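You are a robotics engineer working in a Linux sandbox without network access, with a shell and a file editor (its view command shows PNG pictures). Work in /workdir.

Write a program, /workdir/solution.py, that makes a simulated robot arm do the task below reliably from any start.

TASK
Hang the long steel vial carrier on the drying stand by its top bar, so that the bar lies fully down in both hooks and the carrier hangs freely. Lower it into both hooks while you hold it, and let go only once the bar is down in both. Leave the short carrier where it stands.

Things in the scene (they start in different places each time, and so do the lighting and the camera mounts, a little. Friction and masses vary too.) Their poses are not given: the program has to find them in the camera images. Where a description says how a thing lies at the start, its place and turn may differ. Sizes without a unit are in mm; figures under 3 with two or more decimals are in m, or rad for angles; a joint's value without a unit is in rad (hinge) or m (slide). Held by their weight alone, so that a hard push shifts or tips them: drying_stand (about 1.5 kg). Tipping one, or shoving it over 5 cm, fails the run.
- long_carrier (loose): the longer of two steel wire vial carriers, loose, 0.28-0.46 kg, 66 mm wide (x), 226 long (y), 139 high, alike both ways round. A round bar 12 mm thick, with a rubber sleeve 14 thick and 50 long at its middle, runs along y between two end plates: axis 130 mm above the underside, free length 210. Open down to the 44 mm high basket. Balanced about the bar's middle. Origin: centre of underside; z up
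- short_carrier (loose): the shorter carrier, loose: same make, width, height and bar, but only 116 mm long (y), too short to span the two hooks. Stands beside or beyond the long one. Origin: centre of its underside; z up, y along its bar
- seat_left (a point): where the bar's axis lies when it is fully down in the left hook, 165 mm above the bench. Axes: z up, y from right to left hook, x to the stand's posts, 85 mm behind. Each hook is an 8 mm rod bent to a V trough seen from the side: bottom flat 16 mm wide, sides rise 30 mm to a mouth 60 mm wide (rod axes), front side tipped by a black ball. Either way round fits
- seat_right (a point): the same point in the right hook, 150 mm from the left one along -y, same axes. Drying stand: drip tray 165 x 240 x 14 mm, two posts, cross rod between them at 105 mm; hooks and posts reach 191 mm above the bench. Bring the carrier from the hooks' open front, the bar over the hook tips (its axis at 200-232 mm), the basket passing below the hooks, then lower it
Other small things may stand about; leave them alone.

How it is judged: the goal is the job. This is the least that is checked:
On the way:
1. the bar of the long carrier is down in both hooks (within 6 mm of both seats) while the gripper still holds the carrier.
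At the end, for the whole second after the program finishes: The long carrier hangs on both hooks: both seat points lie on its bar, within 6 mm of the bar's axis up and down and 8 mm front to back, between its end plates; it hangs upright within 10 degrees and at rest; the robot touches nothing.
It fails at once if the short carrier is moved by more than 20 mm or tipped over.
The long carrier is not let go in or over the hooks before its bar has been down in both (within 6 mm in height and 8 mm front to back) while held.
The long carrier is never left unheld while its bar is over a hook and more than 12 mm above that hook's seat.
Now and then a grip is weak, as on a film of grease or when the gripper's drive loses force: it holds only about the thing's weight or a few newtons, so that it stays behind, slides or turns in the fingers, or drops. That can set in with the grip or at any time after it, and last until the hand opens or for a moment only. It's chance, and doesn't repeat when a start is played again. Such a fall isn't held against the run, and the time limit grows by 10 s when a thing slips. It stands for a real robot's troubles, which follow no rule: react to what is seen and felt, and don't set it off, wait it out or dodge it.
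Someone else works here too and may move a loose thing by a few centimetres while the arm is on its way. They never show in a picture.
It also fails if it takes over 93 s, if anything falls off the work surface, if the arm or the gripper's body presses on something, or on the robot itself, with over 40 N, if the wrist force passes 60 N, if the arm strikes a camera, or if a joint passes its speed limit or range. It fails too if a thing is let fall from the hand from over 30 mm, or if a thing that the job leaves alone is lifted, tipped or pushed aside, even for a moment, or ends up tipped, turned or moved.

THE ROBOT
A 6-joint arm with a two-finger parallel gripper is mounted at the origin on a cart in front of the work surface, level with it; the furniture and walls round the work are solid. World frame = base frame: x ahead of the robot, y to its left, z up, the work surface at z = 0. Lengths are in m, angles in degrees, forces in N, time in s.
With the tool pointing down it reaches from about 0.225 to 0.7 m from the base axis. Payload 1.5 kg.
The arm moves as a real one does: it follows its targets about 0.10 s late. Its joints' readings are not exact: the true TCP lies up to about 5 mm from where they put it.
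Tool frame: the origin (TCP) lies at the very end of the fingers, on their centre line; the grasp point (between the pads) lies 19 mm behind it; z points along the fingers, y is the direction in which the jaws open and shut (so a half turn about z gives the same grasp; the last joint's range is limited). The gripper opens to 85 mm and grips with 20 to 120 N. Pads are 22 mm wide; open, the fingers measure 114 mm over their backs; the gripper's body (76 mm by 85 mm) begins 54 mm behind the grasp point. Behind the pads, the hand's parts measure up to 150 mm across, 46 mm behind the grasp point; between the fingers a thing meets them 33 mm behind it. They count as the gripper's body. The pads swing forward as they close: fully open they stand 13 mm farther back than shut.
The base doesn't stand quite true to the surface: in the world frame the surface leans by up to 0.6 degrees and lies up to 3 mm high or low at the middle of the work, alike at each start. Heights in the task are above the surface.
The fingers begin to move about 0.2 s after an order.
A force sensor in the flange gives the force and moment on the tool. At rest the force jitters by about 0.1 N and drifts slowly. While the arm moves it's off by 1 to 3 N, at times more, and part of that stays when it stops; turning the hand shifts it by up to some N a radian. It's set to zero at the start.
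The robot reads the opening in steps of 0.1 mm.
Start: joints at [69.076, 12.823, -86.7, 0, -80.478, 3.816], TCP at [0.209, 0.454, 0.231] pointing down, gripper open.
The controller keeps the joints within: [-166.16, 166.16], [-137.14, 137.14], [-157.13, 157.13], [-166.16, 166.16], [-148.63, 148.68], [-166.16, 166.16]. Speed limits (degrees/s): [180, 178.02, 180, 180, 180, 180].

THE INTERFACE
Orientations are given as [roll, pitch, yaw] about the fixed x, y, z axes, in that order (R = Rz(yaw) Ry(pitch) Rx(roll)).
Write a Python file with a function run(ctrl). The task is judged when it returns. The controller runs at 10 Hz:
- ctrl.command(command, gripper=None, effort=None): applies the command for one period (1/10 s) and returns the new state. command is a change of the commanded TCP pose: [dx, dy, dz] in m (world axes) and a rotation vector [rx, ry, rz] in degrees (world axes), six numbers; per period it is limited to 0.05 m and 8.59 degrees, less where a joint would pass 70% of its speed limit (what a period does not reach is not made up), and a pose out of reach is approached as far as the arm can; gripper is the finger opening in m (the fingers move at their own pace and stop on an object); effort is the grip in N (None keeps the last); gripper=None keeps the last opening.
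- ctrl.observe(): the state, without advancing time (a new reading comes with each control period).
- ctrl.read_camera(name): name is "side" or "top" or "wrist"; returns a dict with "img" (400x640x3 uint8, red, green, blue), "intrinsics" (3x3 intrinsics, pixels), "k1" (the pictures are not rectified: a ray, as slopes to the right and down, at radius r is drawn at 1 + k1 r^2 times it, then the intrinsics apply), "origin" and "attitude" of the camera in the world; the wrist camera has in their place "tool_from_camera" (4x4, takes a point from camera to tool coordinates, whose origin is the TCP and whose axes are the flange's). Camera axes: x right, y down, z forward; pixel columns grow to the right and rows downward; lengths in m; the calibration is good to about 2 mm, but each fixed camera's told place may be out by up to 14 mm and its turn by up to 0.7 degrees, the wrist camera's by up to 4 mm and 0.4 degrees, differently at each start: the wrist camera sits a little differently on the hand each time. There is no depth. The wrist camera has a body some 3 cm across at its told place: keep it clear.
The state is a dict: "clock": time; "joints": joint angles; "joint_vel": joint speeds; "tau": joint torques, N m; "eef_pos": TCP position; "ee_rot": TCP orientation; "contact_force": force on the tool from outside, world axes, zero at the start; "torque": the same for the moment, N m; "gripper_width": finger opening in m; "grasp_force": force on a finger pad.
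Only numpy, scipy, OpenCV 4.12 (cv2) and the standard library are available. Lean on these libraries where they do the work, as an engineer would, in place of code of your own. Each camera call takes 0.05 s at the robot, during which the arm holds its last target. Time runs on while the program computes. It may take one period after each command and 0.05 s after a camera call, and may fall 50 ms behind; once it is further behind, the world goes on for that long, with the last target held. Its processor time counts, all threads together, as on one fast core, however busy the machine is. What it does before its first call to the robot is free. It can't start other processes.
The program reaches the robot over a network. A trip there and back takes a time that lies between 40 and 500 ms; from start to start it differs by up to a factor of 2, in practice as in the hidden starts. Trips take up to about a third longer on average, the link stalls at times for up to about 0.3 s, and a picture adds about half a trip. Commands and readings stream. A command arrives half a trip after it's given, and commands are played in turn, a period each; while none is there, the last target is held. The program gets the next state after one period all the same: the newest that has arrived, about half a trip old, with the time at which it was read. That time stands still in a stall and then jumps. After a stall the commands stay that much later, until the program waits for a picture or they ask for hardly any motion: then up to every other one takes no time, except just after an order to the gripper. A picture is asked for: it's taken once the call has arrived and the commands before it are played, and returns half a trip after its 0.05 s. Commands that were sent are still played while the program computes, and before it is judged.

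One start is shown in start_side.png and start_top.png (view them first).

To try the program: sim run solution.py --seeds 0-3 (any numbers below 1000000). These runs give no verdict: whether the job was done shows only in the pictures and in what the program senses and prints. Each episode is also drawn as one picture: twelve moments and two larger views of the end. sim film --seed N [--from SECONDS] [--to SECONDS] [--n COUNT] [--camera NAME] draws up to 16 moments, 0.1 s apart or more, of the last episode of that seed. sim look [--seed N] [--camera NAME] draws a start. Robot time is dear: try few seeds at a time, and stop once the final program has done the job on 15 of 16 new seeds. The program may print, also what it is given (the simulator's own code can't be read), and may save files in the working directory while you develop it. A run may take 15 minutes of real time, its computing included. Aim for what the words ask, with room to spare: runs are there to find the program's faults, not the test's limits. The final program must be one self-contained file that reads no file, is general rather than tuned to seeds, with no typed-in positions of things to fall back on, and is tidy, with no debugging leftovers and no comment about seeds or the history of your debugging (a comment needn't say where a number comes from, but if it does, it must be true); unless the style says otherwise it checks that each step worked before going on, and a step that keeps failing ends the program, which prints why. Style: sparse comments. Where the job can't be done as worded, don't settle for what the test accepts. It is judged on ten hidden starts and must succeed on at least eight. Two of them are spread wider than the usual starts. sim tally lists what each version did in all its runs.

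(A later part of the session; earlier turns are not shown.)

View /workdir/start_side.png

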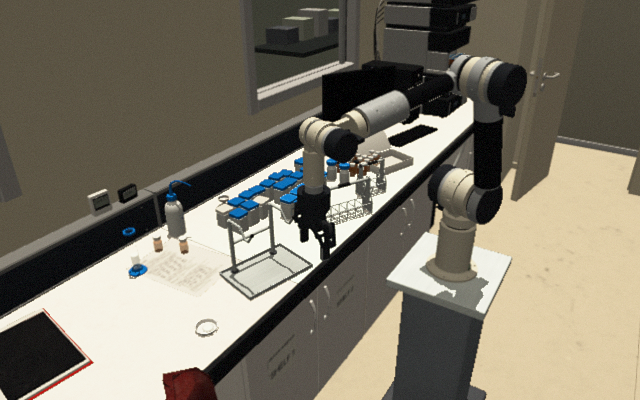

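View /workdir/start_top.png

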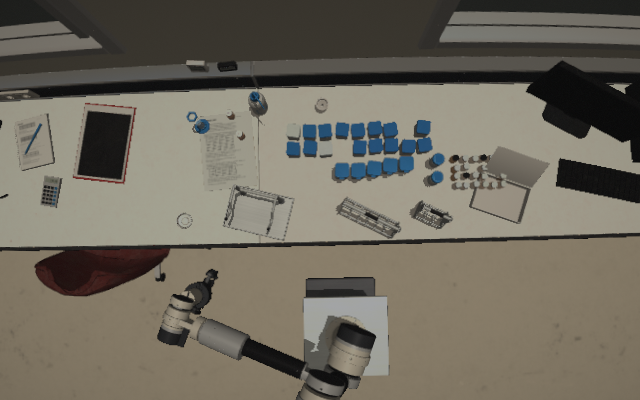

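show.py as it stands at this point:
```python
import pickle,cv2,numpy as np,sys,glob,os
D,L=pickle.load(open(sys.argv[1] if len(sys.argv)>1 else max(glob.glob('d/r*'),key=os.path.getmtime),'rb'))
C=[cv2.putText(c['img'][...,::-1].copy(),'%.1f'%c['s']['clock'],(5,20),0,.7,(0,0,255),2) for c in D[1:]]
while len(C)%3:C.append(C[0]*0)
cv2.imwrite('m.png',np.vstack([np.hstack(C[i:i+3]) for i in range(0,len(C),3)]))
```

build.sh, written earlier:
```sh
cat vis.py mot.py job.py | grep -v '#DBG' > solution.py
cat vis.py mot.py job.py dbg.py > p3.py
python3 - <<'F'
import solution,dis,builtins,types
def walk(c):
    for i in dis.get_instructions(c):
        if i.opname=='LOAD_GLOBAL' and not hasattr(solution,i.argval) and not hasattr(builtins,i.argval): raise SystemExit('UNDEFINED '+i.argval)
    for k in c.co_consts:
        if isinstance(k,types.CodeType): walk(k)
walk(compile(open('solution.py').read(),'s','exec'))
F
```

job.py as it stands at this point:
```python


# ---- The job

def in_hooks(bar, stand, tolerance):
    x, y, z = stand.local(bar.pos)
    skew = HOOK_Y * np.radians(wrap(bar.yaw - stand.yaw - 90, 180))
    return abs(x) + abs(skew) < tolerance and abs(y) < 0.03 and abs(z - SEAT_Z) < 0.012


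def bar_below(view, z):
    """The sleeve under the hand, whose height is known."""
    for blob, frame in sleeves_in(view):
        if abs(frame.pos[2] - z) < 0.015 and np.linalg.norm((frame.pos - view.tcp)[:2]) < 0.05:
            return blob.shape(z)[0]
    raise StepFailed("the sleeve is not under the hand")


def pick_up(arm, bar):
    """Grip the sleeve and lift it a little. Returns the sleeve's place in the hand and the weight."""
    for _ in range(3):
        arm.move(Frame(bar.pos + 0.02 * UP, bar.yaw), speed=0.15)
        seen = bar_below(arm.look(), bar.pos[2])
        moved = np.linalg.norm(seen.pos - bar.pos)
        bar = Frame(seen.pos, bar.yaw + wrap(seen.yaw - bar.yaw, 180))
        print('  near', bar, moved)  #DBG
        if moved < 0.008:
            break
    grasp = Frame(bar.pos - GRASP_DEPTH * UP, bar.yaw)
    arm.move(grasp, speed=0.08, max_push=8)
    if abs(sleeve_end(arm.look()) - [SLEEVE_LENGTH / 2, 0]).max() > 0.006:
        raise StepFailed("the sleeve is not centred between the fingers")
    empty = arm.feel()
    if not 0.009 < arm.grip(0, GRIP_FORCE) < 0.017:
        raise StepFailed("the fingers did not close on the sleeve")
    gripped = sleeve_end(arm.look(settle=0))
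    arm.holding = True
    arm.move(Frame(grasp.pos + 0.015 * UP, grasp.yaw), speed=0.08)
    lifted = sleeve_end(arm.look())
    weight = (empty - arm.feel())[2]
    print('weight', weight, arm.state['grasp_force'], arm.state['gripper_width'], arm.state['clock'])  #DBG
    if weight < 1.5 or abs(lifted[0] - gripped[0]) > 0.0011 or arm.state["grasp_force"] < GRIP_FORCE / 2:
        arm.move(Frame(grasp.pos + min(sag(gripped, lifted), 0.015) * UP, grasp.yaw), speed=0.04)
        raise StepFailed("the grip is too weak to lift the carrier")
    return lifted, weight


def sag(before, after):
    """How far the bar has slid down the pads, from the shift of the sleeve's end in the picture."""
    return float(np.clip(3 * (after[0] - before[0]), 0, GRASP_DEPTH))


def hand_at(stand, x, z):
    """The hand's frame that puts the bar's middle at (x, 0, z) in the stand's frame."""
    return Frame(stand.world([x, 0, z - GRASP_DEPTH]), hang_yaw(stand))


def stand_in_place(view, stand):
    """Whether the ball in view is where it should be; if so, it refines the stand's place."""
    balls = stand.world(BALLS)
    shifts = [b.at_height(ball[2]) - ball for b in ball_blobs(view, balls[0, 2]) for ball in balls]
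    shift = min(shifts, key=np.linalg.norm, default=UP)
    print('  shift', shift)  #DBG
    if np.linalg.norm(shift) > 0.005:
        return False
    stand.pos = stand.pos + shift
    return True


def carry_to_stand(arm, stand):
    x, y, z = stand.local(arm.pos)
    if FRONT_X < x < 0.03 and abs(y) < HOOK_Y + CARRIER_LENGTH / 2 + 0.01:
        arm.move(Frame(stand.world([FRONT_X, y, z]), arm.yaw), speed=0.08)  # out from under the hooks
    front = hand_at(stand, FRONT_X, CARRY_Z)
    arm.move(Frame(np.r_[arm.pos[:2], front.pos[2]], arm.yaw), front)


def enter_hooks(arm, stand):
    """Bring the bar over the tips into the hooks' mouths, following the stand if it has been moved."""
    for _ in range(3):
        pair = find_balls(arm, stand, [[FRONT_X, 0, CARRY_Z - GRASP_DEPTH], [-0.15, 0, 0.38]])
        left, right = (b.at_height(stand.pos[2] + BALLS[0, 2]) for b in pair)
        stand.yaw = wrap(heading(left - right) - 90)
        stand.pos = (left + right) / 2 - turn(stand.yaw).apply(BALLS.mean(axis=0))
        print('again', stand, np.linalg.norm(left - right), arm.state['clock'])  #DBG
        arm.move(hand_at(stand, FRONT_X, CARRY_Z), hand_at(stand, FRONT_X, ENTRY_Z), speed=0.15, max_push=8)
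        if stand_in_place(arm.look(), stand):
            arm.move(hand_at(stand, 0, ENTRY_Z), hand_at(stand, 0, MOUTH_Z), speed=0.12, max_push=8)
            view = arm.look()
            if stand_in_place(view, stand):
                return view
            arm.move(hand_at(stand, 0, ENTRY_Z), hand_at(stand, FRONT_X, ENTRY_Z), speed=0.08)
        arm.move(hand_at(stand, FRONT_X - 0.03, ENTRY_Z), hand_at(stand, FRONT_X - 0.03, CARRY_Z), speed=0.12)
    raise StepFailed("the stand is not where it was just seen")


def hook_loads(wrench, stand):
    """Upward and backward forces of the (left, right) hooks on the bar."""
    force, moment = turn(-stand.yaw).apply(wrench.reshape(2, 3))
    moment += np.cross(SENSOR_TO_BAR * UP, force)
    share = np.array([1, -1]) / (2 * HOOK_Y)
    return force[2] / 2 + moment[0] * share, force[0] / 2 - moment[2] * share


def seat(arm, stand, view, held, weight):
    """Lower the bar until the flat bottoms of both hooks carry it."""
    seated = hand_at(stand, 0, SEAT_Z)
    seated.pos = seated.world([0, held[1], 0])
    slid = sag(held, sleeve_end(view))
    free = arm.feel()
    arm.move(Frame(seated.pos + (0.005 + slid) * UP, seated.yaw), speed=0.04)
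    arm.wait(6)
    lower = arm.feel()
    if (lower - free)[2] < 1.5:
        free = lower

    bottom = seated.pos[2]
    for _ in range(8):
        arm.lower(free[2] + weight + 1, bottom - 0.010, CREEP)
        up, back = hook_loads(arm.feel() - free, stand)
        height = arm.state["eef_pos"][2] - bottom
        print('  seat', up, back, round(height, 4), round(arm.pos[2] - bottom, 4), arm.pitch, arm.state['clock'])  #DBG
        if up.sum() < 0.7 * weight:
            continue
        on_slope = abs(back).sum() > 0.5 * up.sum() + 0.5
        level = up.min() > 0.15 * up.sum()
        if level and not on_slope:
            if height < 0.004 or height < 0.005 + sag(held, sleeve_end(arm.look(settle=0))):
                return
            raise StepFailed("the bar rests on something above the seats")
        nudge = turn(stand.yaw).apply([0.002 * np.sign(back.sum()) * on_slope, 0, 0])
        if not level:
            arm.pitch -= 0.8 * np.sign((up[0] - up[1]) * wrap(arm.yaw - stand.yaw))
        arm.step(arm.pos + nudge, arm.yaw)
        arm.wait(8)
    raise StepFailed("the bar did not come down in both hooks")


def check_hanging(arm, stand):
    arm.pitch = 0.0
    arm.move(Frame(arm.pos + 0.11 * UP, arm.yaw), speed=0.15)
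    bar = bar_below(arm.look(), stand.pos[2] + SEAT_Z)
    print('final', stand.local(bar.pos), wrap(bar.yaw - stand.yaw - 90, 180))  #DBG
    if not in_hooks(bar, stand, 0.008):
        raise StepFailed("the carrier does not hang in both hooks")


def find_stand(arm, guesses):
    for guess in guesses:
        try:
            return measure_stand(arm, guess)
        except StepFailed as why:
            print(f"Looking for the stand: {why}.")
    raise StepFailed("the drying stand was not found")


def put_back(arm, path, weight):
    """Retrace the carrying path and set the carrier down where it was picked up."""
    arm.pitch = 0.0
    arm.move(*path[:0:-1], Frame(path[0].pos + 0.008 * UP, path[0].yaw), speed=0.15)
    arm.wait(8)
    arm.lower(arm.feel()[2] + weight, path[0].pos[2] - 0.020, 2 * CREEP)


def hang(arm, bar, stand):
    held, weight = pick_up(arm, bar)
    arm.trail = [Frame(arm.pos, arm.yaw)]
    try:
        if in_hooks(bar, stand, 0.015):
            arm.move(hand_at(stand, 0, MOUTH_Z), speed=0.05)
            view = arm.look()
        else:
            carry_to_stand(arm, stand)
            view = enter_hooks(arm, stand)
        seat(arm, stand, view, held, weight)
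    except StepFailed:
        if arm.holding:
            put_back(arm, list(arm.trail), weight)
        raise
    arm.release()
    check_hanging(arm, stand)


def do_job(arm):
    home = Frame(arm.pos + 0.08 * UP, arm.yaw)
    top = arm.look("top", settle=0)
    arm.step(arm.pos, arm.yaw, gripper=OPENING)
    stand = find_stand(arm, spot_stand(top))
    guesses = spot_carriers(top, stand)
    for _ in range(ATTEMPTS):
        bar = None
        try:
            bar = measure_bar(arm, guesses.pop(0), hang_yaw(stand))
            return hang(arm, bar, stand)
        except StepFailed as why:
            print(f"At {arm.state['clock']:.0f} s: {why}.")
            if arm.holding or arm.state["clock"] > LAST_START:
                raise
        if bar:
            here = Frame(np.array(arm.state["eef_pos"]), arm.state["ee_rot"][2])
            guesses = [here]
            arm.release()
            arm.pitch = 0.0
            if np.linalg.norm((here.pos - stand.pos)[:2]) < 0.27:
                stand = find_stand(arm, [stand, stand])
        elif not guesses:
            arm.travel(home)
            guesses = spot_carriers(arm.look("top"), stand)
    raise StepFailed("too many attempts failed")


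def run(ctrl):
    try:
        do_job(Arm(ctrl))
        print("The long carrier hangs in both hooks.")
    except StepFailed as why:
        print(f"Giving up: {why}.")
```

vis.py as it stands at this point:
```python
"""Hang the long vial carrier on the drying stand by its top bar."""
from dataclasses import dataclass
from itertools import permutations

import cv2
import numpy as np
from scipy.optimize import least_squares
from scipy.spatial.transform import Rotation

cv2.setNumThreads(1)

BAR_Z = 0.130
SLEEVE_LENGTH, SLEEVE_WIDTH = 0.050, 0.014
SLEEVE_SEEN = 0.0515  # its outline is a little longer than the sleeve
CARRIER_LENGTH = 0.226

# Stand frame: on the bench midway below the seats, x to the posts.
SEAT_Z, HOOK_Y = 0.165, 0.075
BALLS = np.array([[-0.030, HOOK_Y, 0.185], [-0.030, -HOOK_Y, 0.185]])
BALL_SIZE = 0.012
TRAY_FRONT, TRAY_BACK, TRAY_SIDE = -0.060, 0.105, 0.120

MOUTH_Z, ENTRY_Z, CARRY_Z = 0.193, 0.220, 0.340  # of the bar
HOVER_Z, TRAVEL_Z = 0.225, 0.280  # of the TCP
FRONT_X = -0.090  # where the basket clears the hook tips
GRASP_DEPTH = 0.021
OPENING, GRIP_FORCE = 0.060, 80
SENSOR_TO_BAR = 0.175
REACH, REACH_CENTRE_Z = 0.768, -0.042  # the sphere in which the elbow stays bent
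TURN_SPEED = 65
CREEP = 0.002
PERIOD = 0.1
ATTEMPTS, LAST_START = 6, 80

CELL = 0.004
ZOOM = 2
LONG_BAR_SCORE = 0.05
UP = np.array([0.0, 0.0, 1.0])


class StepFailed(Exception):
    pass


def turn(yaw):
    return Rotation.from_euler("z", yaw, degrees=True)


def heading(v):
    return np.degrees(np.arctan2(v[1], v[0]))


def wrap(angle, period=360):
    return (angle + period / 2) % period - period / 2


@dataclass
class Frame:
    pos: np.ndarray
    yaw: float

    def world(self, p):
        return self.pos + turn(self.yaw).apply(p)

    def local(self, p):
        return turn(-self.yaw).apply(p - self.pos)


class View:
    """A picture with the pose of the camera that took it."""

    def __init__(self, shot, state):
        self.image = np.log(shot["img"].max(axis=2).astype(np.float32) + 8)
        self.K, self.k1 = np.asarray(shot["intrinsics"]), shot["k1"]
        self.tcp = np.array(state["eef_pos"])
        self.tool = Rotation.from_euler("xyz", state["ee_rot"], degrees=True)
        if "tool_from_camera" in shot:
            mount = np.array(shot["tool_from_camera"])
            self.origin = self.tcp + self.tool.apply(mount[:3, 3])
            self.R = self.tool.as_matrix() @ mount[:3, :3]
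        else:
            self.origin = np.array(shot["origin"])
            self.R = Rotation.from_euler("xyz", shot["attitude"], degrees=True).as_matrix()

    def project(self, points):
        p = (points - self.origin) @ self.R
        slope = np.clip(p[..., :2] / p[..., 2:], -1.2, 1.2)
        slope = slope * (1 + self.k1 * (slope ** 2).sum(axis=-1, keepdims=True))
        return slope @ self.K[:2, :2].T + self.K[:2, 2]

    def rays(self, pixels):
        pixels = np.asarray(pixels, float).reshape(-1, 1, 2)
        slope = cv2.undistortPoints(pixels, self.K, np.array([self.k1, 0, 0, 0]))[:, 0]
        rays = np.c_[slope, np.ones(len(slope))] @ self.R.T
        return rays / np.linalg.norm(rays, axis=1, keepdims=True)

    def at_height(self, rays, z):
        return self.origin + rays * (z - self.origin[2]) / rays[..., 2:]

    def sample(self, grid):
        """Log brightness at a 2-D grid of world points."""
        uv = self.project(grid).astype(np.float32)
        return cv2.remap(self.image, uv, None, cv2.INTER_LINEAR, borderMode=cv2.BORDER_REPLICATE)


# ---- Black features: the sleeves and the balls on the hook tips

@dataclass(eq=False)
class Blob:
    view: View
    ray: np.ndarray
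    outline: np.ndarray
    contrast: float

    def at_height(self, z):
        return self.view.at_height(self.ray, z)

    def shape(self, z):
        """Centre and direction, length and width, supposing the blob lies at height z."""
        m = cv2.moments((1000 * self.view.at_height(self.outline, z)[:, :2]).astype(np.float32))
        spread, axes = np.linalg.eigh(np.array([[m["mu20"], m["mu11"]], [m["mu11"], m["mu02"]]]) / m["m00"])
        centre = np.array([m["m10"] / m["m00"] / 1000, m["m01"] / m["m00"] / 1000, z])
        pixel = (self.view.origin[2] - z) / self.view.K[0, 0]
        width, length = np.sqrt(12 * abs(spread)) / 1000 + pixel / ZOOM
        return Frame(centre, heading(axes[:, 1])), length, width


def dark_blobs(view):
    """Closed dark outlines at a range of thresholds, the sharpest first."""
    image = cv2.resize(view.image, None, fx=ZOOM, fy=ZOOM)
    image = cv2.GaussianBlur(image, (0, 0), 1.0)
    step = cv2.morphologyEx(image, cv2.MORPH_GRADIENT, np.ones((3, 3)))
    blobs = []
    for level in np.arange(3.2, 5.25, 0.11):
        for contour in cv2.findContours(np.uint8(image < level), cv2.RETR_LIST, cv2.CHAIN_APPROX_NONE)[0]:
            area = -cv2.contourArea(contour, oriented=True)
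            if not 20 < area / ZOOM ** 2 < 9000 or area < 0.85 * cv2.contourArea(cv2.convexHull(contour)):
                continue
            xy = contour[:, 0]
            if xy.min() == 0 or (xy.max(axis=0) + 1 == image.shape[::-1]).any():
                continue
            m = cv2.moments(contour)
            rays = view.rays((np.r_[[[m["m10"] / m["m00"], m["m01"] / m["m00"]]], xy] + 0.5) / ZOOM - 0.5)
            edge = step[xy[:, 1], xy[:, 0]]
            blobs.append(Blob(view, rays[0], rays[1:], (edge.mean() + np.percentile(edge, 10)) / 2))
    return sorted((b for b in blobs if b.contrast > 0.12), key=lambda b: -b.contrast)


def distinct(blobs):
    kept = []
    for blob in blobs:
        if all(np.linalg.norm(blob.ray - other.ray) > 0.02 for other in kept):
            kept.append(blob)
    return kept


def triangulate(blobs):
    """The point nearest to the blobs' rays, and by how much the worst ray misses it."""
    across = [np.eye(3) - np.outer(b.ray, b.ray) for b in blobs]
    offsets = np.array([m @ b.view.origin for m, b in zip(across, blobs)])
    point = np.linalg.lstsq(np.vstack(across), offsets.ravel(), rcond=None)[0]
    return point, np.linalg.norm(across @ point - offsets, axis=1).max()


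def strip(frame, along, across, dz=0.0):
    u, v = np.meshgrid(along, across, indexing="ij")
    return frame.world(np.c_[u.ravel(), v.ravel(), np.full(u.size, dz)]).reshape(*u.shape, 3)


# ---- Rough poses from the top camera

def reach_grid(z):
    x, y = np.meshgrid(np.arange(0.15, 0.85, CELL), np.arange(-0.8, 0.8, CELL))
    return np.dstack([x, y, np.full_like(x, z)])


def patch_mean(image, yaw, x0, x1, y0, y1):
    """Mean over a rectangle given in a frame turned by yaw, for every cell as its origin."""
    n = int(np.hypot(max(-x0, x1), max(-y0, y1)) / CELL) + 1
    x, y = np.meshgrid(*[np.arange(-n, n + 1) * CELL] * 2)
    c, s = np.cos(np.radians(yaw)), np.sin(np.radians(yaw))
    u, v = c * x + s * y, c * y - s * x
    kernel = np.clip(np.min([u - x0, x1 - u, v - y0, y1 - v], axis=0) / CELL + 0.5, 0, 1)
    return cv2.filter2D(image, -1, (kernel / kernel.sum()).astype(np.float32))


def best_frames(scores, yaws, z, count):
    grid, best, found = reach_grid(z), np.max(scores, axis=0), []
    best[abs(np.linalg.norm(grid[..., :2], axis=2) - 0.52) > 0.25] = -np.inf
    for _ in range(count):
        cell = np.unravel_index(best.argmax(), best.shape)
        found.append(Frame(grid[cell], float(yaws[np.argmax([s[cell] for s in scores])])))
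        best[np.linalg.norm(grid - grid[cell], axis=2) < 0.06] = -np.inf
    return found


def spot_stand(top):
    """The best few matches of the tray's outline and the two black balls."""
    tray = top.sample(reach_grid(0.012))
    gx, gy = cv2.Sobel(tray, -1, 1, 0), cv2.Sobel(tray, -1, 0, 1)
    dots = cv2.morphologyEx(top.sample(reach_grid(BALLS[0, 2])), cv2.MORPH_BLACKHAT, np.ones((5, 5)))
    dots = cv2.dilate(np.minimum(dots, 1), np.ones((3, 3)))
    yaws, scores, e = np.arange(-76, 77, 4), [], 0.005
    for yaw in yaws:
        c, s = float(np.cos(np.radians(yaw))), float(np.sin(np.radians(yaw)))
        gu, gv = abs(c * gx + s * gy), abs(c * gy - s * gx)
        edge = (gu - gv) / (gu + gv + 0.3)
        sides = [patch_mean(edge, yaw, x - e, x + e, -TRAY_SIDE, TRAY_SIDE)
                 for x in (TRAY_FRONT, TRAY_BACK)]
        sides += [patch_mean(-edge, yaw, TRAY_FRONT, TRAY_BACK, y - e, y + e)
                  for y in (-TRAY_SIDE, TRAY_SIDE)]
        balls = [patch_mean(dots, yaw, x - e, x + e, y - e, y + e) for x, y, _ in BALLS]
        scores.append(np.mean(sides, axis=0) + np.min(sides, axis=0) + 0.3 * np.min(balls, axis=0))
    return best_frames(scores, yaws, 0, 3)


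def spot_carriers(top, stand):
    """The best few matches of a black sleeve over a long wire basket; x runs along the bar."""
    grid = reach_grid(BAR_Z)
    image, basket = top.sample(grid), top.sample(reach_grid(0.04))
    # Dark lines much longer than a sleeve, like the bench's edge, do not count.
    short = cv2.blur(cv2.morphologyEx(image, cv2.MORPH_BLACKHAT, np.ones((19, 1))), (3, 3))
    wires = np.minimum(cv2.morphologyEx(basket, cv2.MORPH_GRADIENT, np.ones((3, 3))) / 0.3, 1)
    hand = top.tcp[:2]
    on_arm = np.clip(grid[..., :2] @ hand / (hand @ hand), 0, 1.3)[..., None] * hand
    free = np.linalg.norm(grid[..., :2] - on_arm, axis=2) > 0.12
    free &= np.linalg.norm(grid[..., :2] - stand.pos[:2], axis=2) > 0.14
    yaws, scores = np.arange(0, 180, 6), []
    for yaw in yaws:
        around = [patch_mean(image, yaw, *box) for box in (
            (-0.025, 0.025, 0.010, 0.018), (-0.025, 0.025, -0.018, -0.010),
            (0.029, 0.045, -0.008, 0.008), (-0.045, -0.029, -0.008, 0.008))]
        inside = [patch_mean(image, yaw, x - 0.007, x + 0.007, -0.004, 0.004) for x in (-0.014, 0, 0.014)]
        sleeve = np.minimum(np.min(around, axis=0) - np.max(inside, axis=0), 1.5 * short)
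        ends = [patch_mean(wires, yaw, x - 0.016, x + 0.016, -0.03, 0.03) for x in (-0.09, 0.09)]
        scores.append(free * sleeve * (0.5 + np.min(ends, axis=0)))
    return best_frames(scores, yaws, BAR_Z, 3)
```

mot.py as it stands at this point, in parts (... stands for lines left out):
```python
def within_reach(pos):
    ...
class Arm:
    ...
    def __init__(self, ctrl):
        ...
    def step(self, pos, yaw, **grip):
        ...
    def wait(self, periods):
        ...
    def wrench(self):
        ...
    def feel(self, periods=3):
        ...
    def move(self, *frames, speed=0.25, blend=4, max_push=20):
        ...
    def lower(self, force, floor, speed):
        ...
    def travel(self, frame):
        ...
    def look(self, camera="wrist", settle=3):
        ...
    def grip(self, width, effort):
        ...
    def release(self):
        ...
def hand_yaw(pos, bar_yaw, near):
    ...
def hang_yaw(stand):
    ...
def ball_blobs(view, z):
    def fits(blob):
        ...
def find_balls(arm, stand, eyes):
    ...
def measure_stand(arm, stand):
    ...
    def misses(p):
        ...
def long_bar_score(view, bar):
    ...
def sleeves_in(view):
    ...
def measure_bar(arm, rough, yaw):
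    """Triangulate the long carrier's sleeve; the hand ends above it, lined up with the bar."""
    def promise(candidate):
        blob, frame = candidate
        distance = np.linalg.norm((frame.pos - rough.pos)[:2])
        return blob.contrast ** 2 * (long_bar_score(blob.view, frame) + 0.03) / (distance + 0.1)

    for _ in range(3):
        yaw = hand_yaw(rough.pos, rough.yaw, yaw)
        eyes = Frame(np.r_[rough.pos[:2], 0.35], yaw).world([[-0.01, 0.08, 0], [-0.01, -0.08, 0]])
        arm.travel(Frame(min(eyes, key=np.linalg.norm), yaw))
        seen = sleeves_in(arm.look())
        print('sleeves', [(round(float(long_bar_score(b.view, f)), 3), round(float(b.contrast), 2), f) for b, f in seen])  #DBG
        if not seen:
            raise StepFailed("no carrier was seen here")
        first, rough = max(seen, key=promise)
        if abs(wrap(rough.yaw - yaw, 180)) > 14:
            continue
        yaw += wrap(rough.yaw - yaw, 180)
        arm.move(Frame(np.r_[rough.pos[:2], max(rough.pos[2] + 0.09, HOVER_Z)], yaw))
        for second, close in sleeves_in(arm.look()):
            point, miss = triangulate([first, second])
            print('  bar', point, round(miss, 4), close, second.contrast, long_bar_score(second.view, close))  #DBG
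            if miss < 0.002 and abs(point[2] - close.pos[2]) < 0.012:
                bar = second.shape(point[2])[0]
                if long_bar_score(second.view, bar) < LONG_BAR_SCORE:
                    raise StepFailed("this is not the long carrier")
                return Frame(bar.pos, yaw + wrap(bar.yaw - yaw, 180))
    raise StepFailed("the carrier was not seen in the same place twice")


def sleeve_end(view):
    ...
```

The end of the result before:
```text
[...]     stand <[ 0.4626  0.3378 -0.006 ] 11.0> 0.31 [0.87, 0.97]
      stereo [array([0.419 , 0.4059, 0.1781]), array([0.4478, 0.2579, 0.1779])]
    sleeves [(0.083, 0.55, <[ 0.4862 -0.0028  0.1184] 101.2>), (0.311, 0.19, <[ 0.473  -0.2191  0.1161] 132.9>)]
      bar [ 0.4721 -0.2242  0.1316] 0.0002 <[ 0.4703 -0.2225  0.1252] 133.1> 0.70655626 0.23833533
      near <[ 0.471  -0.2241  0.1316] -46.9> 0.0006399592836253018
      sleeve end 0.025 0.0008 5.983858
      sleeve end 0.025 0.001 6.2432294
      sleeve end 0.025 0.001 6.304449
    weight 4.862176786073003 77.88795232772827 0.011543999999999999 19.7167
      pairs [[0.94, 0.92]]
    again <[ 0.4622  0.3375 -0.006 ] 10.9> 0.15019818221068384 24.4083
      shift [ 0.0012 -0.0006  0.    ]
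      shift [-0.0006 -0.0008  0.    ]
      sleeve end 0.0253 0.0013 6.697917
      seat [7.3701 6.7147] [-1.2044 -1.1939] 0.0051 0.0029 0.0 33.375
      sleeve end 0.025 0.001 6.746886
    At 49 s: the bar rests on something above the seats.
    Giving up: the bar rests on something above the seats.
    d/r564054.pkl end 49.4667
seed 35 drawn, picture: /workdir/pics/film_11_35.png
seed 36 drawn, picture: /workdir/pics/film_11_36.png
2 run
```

```bash
cd /workdir; f=$(sim film --seed 35 --camera wrist --from 36.5 --to 41 --n 16 | grep -o '/workdir[^ ]*png'); cp $f m2.png; python3 show.py d/r794722.pkl; python3 -c "
from p3 import *
import pickle
for f in ('r794722','r564054','s36'):
 D,L=pickle.load(open(f'd/{f}.pkl','rb'))
 for d in D[3:]:
  v=View(d,d['s']);print(f,round(d['s']['clock'],1),v.tcp[2].round(4),[(round(float(b.contrast),2),fr.pos[2].round(4),(fr.pos[2]-v.tcp[2]).round(4)) for b,fr in sleeves_in(v)][:1])
"
```

View /workdir/m.png

View /workdir/m2.png

```text
r794722 7.8 0.3513 [(0.7, np.float64(0.1198), np.float64(-0.2315))]
r794722 9.5 0.2254 [(0.73, np.float64(0.1243), np.float64(-0.1011))]
r794722 11.3 0.1462 [(0.75, np.float64(0.1275), np.float64(-0.0187))]
r794722 13.2 0.1051 [(0.73, np.float64(0.1291), np.float64(0.024))]
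r794722 15.3 0.1052 [(0.21, np.float64(0.1249), np.float64(0.0197))]
r794722 16.6 0.1198 []
r794722 20.9 0.3135 [(0.57, np.float64(0.0687), np.float64(-0.2448))]
r794722 23.2 0.1931 [(0.2, np.float64(0.1866), np.float64(-0.0064))]
r794722 26.1 0.3131 [(0.6, np.float64(0.0717), np.float64(-0.2414))]
r794722 28.2 0.1932 [(0.18, np.float64(0.199), np.float64(0.0058))]
r794722 30.3 0.1664 [(0.19, np.float64(0.1852), np.float64(0.0188))]
r794722 39.5 0.2461 [(0.69, np.float64(0.1563), np.float64(-0.0897))]
r564054 9.8 0.3508 [(0.55, np.float64(0.1184), np.float64(-0.2323))]
r564054 11.9 0.2254 [(0.71, np.float64(0.1252), np.float64(-0.1001))]
r564054 13.7 0.152 [(0.76, np.float64(0.1282), np.float64(-0.0237))]
r564054 15.7 0.1111 [(0.69, np.float64(0.1296), np.float64(0.0185))]
r564054 18.0 0.1113 [(0.23, np.float64(0.1064), np.float64(-0.0049))]
r564054 19.4 0.1258 [(0.19, np.float64(0.1193), np.float64(-0.0065))]
r564054 24.4 0.3136 [(0.57, np.float64(-0.0132), np.float64(-0.3268))]
r564054 26.7 0.1935 [(0.28, np.float64(0.2078), np.float64(0.0143))]
r564054 29.0 0.1669 [(0.28, np.float64(0.181), np.float64(0.014))]
r564054 34.1 0.143 [(0.28, np.float64(0.1574), np.float64(0.0143))]
s36 8.9 0.3511 [(0.7, np.float64(0.1226), np.float64(-0.2286))]
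s36 10.7 0.2244 [(0.75, np.float64(0.1279), np.float64(-0.0965))]
s36 12.6 0.1489 [(0.8, np.float64(0.1307), np.float64(-0.0183))]
s36 14.4 0.1082 [(0.7, np.float64(0.1319), np.float64(0.0238))]
s36 16.6 0.1079 []
s36 18.0 0.1226 []
```

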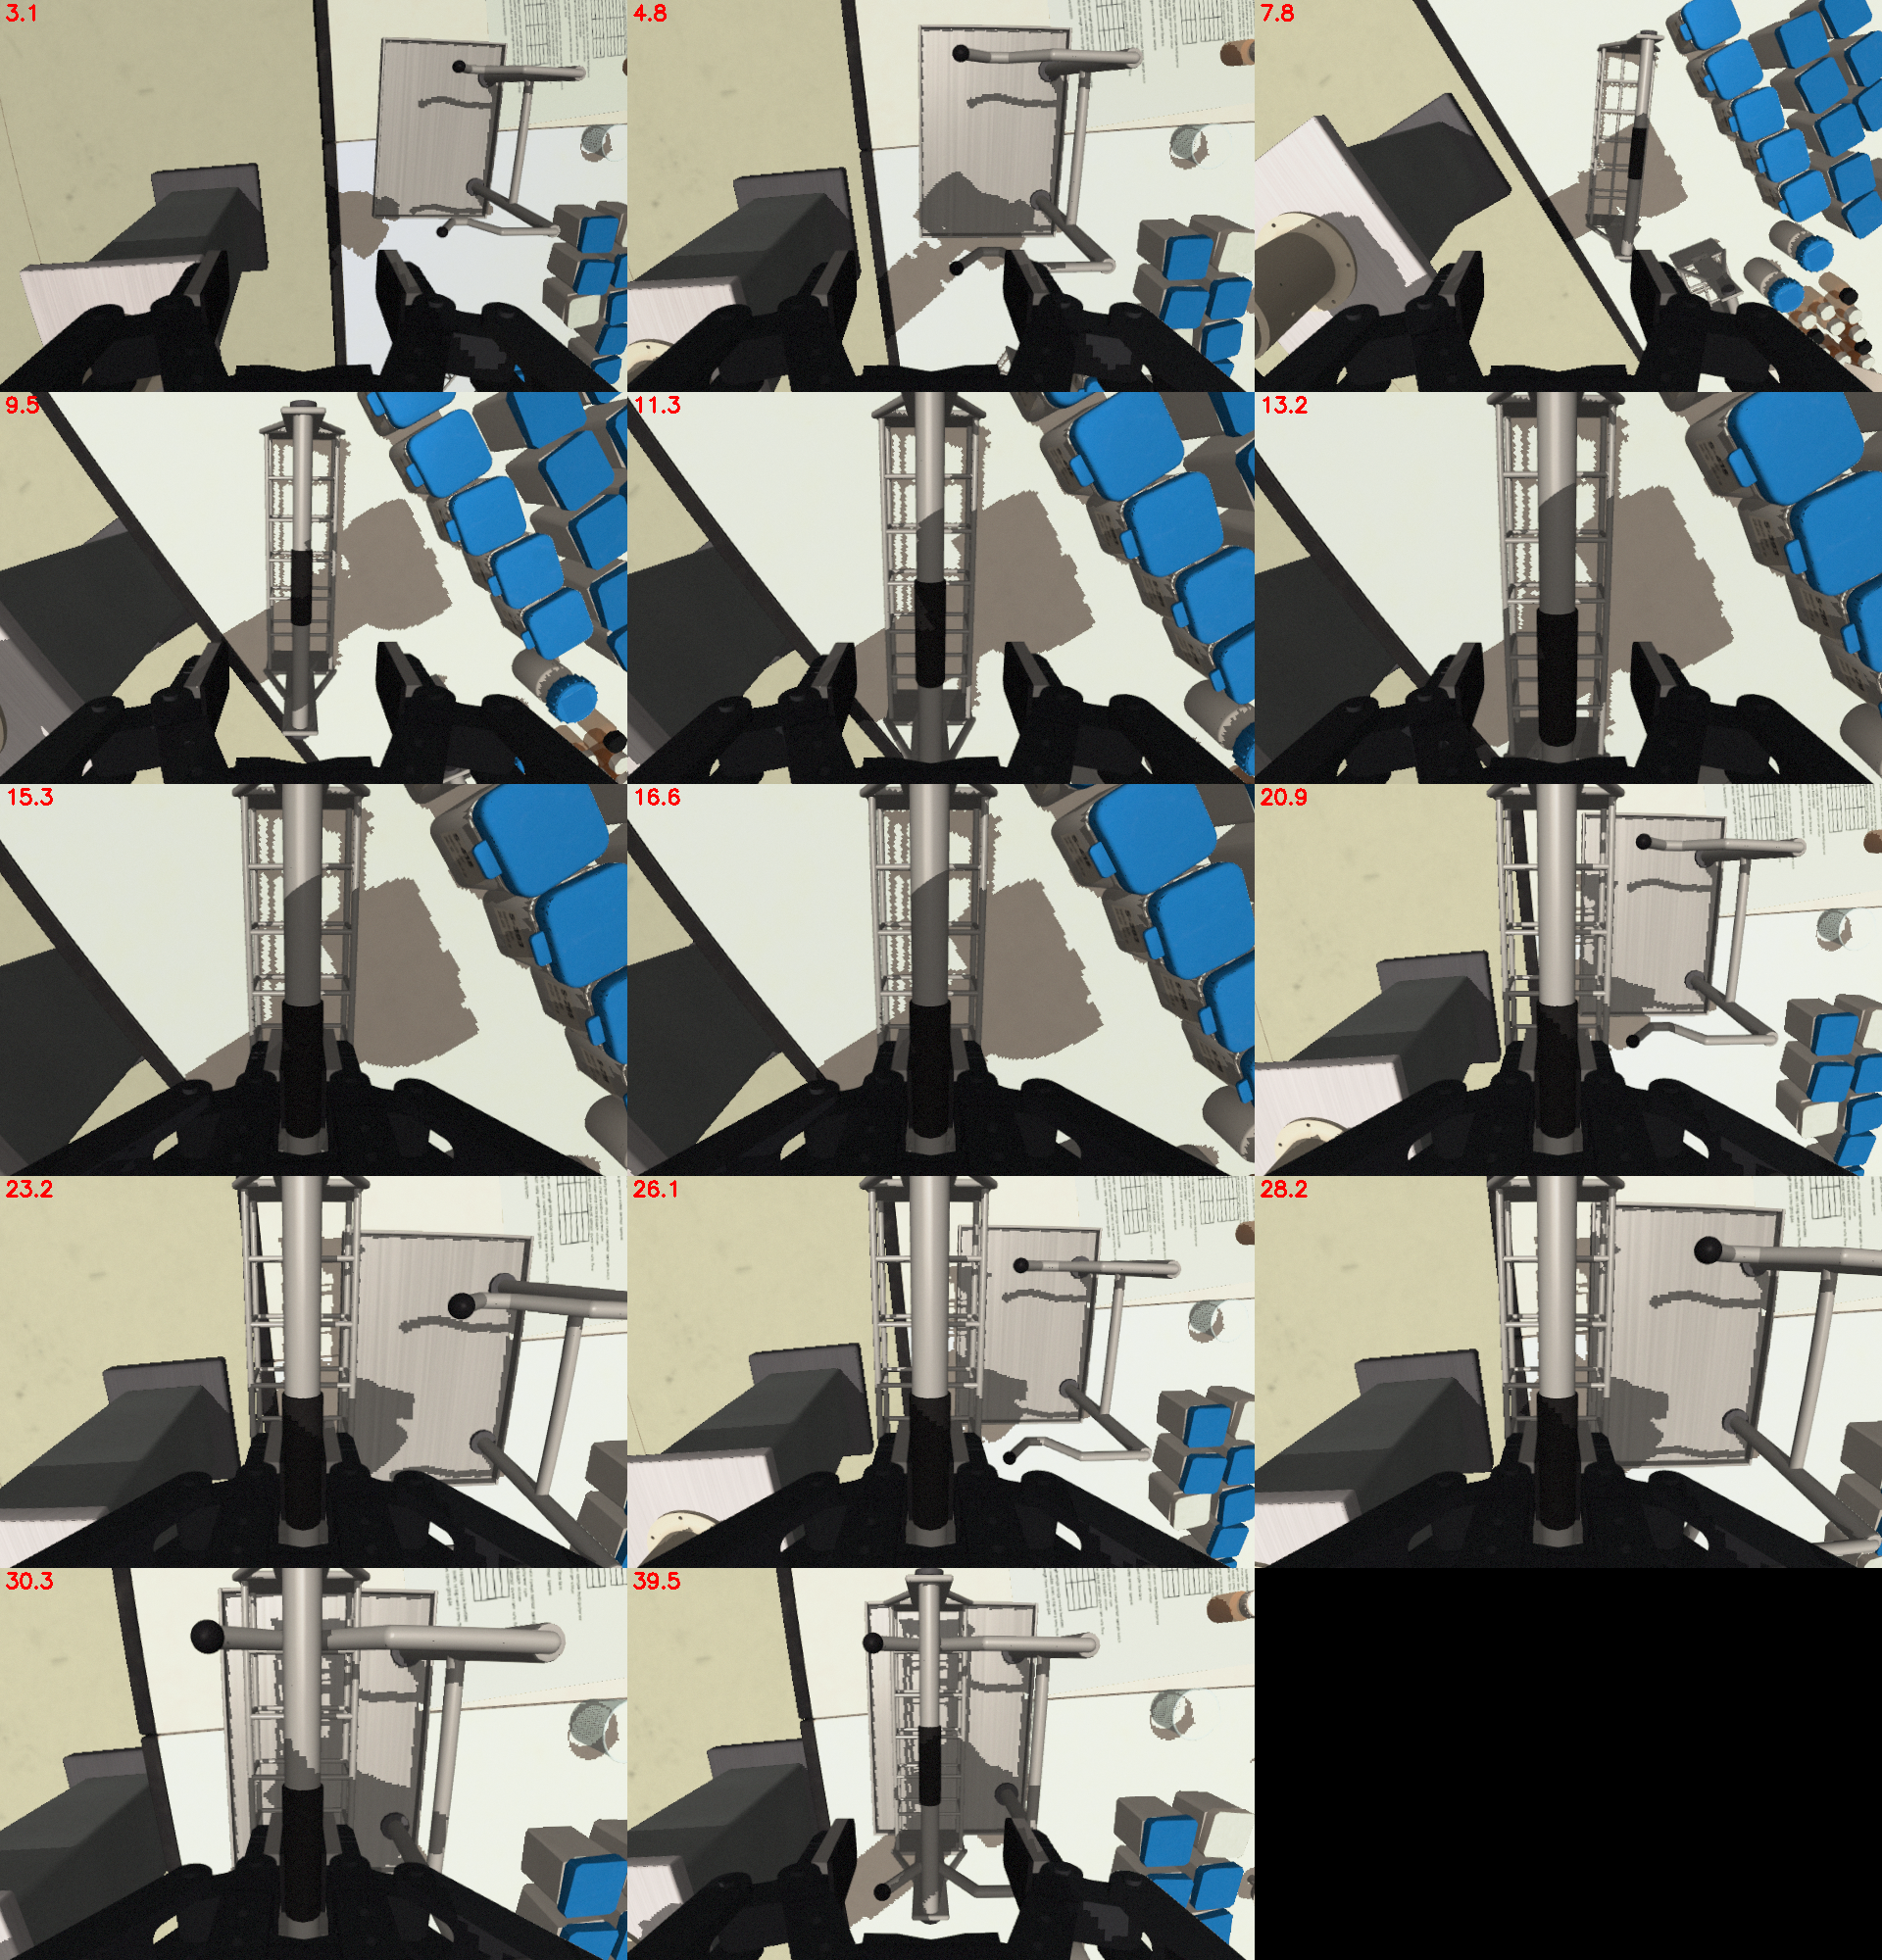

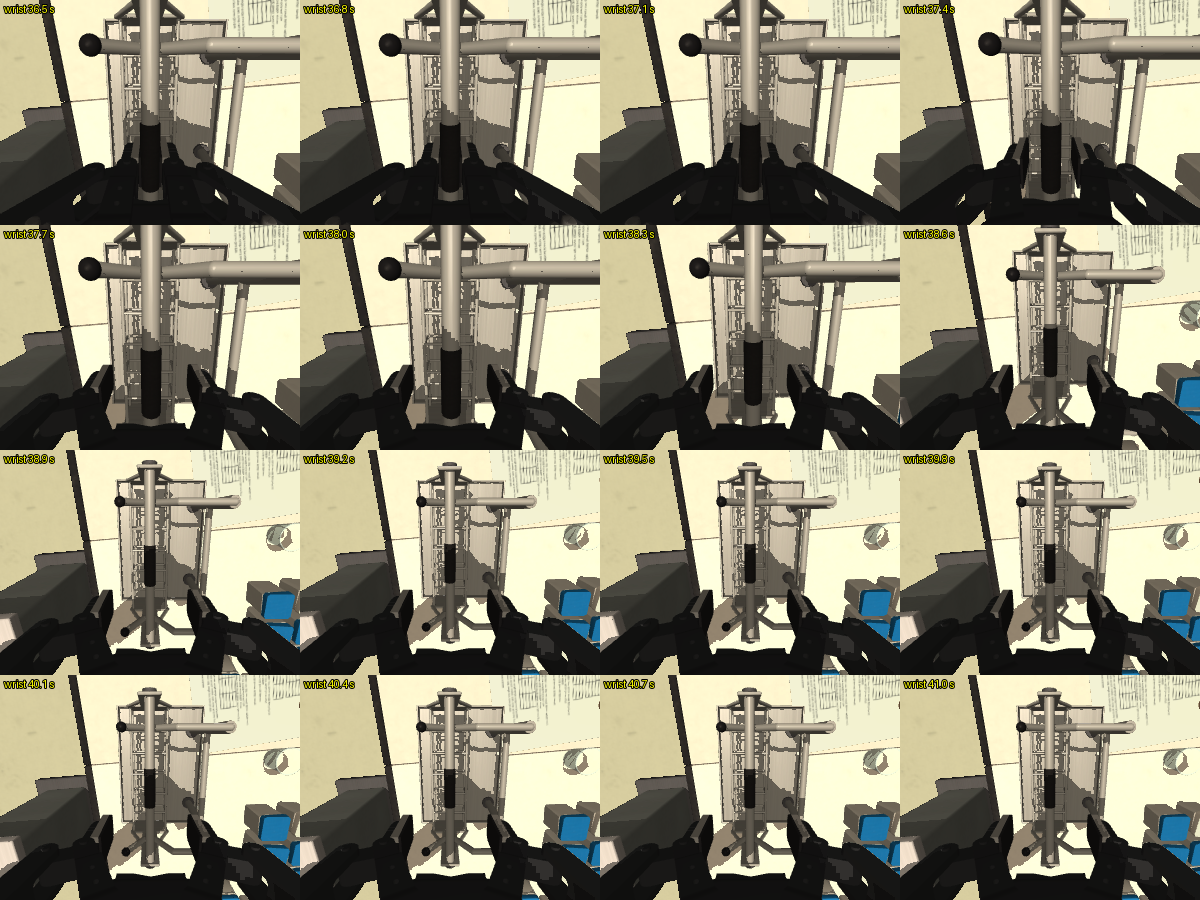

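```bash
cd /workdir; python3 - <<'E'
def cut(s,a,b,new):
    i=s.index(a);j=s.index(b,i);return s[:i]+new+s[j:]
def rep(s,a,b):
    assert a in s,a; return s.replace(a,b)
s=open('job.py').read()
s=cut(s,'def bar_below','def pick_up','''def bar_below(view, z):
    """The sleeve close under the hand, at about height z."""
    for blob, frame in sleeves_in(view):
        if abs(frame.pos[2] - z) < 0.012 and np.linalg.norm((frame.pos - view.tcp)[:2]) < 0.06:
            return blob.shape(frame.pos[2] - CLOSE_UP_BIAS)[0]
    raise StepFailed("the sleeve is not under the hand")


''')
s=rep(s,'if height < 0.004 or height < 0.005 + sag','if height < 0.005 or height < 0.006 + sag')
s=rep(s,'speed=0.15)\n    arm.wait(8)','speed=0.2)\n    arm.wait(8)')
s=rep(s,'2 * CREEP)\n','2 * CREEP)\n    arm.release()\n')
s=rep(s,'''    bar = bar_below(arm.look(), stand''','''    view = arm.look()
    bar = bar_below(view, stand''')
s=rep(s,'''hang in both hooks")
''','''hang in both hooks")
    basket = strip(bar, np.arange(-0.06, 0.1, 0.001), np.arange(-0.04, 0.04, 0.001), -0.086)
    while arm.state["clock"] < TIME_LIMIT - 4:
        before, view = view, arm.look(settle=1)
        change = cv2.blur(view.sample(basket) - before.sample(basket), (3, 3))
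        print('swing', np.mean(abs(change) > 0.15))  #DBG
        if np.mean(abs(change) > 0.15) < 0.02:
            return
    print("The carrier was not seen to come to rest.")
''').replace('> LAST_START','> TIME_LIMIT - 12')
open('job.py','w').write(s)
s=open('vis.py').read()
s=rep(s,'ATTEMPTS, LAST_START = 6, 80','ATTEMPTS, TIME_LIMIT = 6, 93')
s=rep(s,'CARRIER_LENGTH =','CLOSE_UP_BIAS = 0.002  # from close by it looks this much higher\nCARRIER_LENGTH =')
open('vis.py','w').write(s)
s=open('mot.py').read()
s=cut(s,'''    for _ in range(3):
        yaw = hand_yaw(rough''','        seen = sl','''    for inward in (0.08, -0.06, 0.11):
        yaw = hand_yaw(rough.pos, rough.yaw, yaw)
        above = Frame(np.r_[rough.pos[:2], 0.35], yaw)
        base_side = np.sign(above.local(np.zeros(3))[1])
        arm.travel(Frame(above.world([-0.01, inward * base_side, 0]), yaw))
''')
s=rep(s,'seen = sleeves_in(arm.look())','seen = [s for s in sleeves_in(arm.look()) if distance(s[1]) < 0.12]')
s=rep(s,'raise StepFailed("no carrier was seen here")','continue')
s=cut(s,'    def promise','    for inward','''    def distance(frame):
        return np.linalg.norm((frame.pos - rough.pos)[:2])

    def promise(candidate):
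        blob, frame = candidate
        return blob.contrast * (long_bar_score(blob.view, frame) + 0.03) / (distance(frame) + 0.1)

''')
s=rep(s,'the carrier was not seen in the same place twice','no carrier was found at this place')
open('mot.py','w').write(s)
E
sh build.sh && sim run p3.py --seeds 20-23
```

```text
seed 20: stopped at 93.01 s: out of time (93.01 s, 1.84 s of it while the program computed)
  peaks (forces smoothed over 0.04 s; joint_speed as a share of its limit): {'wrist_N': 23.49, 'joint_speed': 0.3}; upsets: ['drying_stand was moved 26 mm at 25.9 s']
  printed:
      pairs [[0.79, 0.64]]
    stand <[ 0.4919  0.3495 -0.0052] -6.4> 0.0 [0.79, 0.64]
      pairs [[0.5, 0.4]]
    stand <[ 0.4924  0.3499 -0.0046] -6.5> 1.23 [0.5, 0.4]
      stereo [array([0.4726, 0.4286, 0.1744]), array([0.4545, 0.2773, 0.178 ])]
    sleeves [(0.207, 0.46, <[ 0.5149 -0.1703  0.1226] 97.6>)]
      bar [ 0.5124 -0.1689  0.1321] 0.0002 <[ 0.5124 -0.1706  0.1288] 97.2> 0.41104984 0.30235714
      near <[ 0.513  -0.1723  0.1287] 97.4> 0.0042747467651328705
      sleeve end 0.0258 0.0 4.2579174
      sleeve end 0.0258 0.0 4.3327885
      sleeve end 0.0258 0.0 4.2196856
    weight 3.8422450513499107 77.85949230194092 0.011647999999999999 19.7083
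      pairs [[0.5, 0.52]]
    again <[ 0.4938  0.35   -0.0046] -6.6> 0.15163642495855018 24.5167
      shift [-0.0209  0.0156  0.    ]
      pairs []
      pairs [[0.56, 0.5]]
    again <[ 0.4716  0.3657 -0.0046] -6.5> 0.15100431995081362 31.95
      shift [ 0.0021 -0.0002  0.    ]
      shift [0. 0. 1.]
      pairs [[0.49, 0.52]]
    again <[ 0.4718  0.3654 -0.0046] -6.5> 0.15169656321352645 42.225
      shift [0.0018 0.0001 0.    ]
      shift [0. 0. 1.]
    At 72 s: the stand is not where it was just seen.
    sleeves [(0.255, 0.49, <[ 0.5154 -0.1711  0.1246] 98.4>)]
      bar [ 0.5143 -0.1702  0.1298] 0.0004 <[ 0.5147 -0.1714  0.13  ] 97.5> 0.39610058 0.33802485
      near <[ 0.5144 -0.1725  0.1288] 97.4> 0.0013848271098104536
      sleeve end 0.0255 0.0 4.132348
      sleeve end 0.0258 -0.0002 4.2199783
      sleeve end 0.0258 -0.0002 4.153551
    weight 4.003977253744295 77.86886215209961 0.011647999999999999 85.0583
      pairs [[0.48, 0.49]]
    again <[ 0.4724  0.3656 -0.0046] -6.6> 0.1517039602111161 89.9417
      shift [ 0.0012 -0.0001  0.    ]
seed 21: ran (42.05 s, 2.14 s of it while the program computed)
  peaks (forces smoothed over 0.04 s; joint_speed as a share of its limit): {'wrist_N': 10.35, 'joint_speed': 0.37}
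  printed:
      pairs [[0.8, 0.8]]
    stand <[ 0.4985  0.424  -0.0045] -1.9> 0.0 [0.8, 0.8]
      pairs [[0.75, 0.81]]
    stand <[ 0.4984  0.4243 -0.0035] -1.8> 0.4 [0.75, 0.81]
      stereo [array([0.471 , 0.5003, 0.1809]), array([0.4661, 0.3499, 0.1808])]
    sleeves [(0.484, 0.64, <[0.4704 0.0459 0.1202] 118.6>)]
      bar [0.47   0.0462 0.126 ] 0.0012 <[0.4712 0.0455 0.1285] 118.4> 0.71700156 0.62795174
      near <[0.4711 0.0434 0.1288] 118.1> 0.003112145958023494
      sleeve end 0.0253 -0.0002 6.7049828
      sleeve end 0.0253 -0.0005 6.707926
      sleeve end 0.0253 -0.0005 6.4403048
    weight 3.438278035366727 77.86732077598572 0.011647999999999999 19.725
      pairs [[0.83, 0.78]]
    again <[ 0.4989  0.4243 -0.0035] -2.0> 0.1504561395943549 23.9833
      shift [-0.0002 -0.0003  0.    ]
      shift [-0.0005 -0.0002  0.    ]
      sleeve end 0.0253 -0.0005 5.2359695
      seat [4.978  6.7327] [-0.8457 -1.1882] 0.0005 -0.0014 0.0 35.1917
    final [0.0001 0.0008 0.1609] 0.23624187544899655
    swing 0.042890625
    swing 0.0
    The long carrier hangs in both hooks.
    d/r834671.pkl end 40.5333
seed 22: ran (42.53 s, 1.8 s of it while the program computed)
  peaks (forces smoothed over 0.04 s; joint_speed as a share of its limit): {'wrist_N': 10.67, 'joint_speed': 0.37}
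  printed:
      pairs [[0.97, 0.99]]
    stand <[ 0.5522  0.3799 -0.007 ] 2.7> 0.0 [0.97, 0.99]
      pairs [[0.93, 1.0]]
    stand <[ 0.5523  0.3799 -0.0063] 2.7> 0.6 [0.93, 1.0]
      stereo [array([0.5193, 0.4537, 0.1764]), array([0.5262, 0.303 , 0.1779])]
    sleeves [(0.319, 0.81, <[ 0.4445 -0.0922  0.1181] 120.1>)]
      bar [ 0.4417 -0.092   0.1299] 0.0008 <[ 0.4434 -0.0943  0.126 ] 120.3> 0.80344725 0.3356443
      near <[ 0.4438 -0.0961  0.1261] 120.1> 0.004802139309906949
      sleeve end 0.025 0.0 6.9752493
      sleeve end 0.0253 0.0003 7.284337
      sleeve end 0.0253 0.0 6.661051
    weight 4.083896659357063 77.8161871433258 0.011855999999999998 19.875
      pairs [[0.99, 1.02]]
    again <[ 0.553   0.3798 -0.0063] 2.6> 0.15078550360084308 24.3167
      shift [ 0.0003 -0.0008  0.    ]
      shift [-0.0013 -0.0002  0.    ]
      sleeve end 0.0253 0.0 6.4164267
      seat [6.7042 6.8098] [-1.1511 -1.0914] 0.0 -0.0022 0.0 35.8333
    final [0.0001 0.0011 0.1602] 0.23162836406778808
    swing 0.0334375
    swing 0.00328125
    The long carrier hangs in both hooks.
    d/r817334.pkl end 40.9833
seed 23: ran (49.37 s, 2.12 s of it while the program computed)
  peaks (forces smoothed over 0.04 s; joint_speed as a share of its limit): {'wrist_N': 10.43, 'joint_speed': 0.23}; upsets: ['drying_stand was moved 27 mm at 27.0 s']
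  printed:
      pairs [[0.81, 0.94]]
    stand <[ 0.5583  0.3356 -0.0009] -15.8> 0.0 [0.81, 0.94]
      pairs [[0.83, 0.94]]
    stand <[ 0.5583  0.336  -0.0003] -15.8> 0.54 [0.83, 0.94]
      stereo [array([0.55  , 0.4164, 0.184 ]), array([0.509 , 0.2717, 0.1841])]
    sleeves [(0.262, 0.59, <[ 0.4847 -0.2532  0.1201] 64.7>)]
      bar [ 0.4837 -0.2507  0.1312] 0.0003 <[ 0.4834 -0.2515  0.1325] 63.9> 0.8071724 0.2877247
      near <[ 0.4821 -0.2526  0.1321] 64.0> 0.0016740450562218174
      sleeve end 0.0248 0.0 6.324669
      sleeve end 0.0253 0.0 6.2218885
      sleeve end 0.0253 0.0 6.4312205
    weight 3.831203120283441 77.90252208709717 0.011543999999999999 20.475
      pairs [[0.82, 1.01]]
    again <[ 0.5587  0.3358 -0.0003] -15.8> 0.15033152664303337 25.5583
      shift [0.0208 0.017  0.    ]
      pairs [[0.73, 0.97]]
    again <[ 0.5795  0.3528 -0.0003] -15.8> 0.15020310278772328 31.0583
      shift [-0.0001 -0.0004  0.    ]
      shift [0.0006 0.0007 0.    ]
      sleeve end 0.0255 0.0 6.2757854
      seat [6.4276 6.8924] [-0.7564 -0.943 ] -0.0006 -0.0025 0.0 43.4
    final [0.0002 0.0006 0.1599] 0.11854597439130998
    swing 0.01921875
    The long carrier hangs in both hooks.
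    d/r668208.pkl end 47.85
seed 20 drawn, picture: /workdir/pics/film_15_20.png
seed 21 drawn, picture: /workdir/pics/film_15_21.png
seed 22 drawn, picture: /workdir/pics/film_15_22.png
seed 23 drawn, picture: /workdir/pics/film_15_23.png
4 run
```

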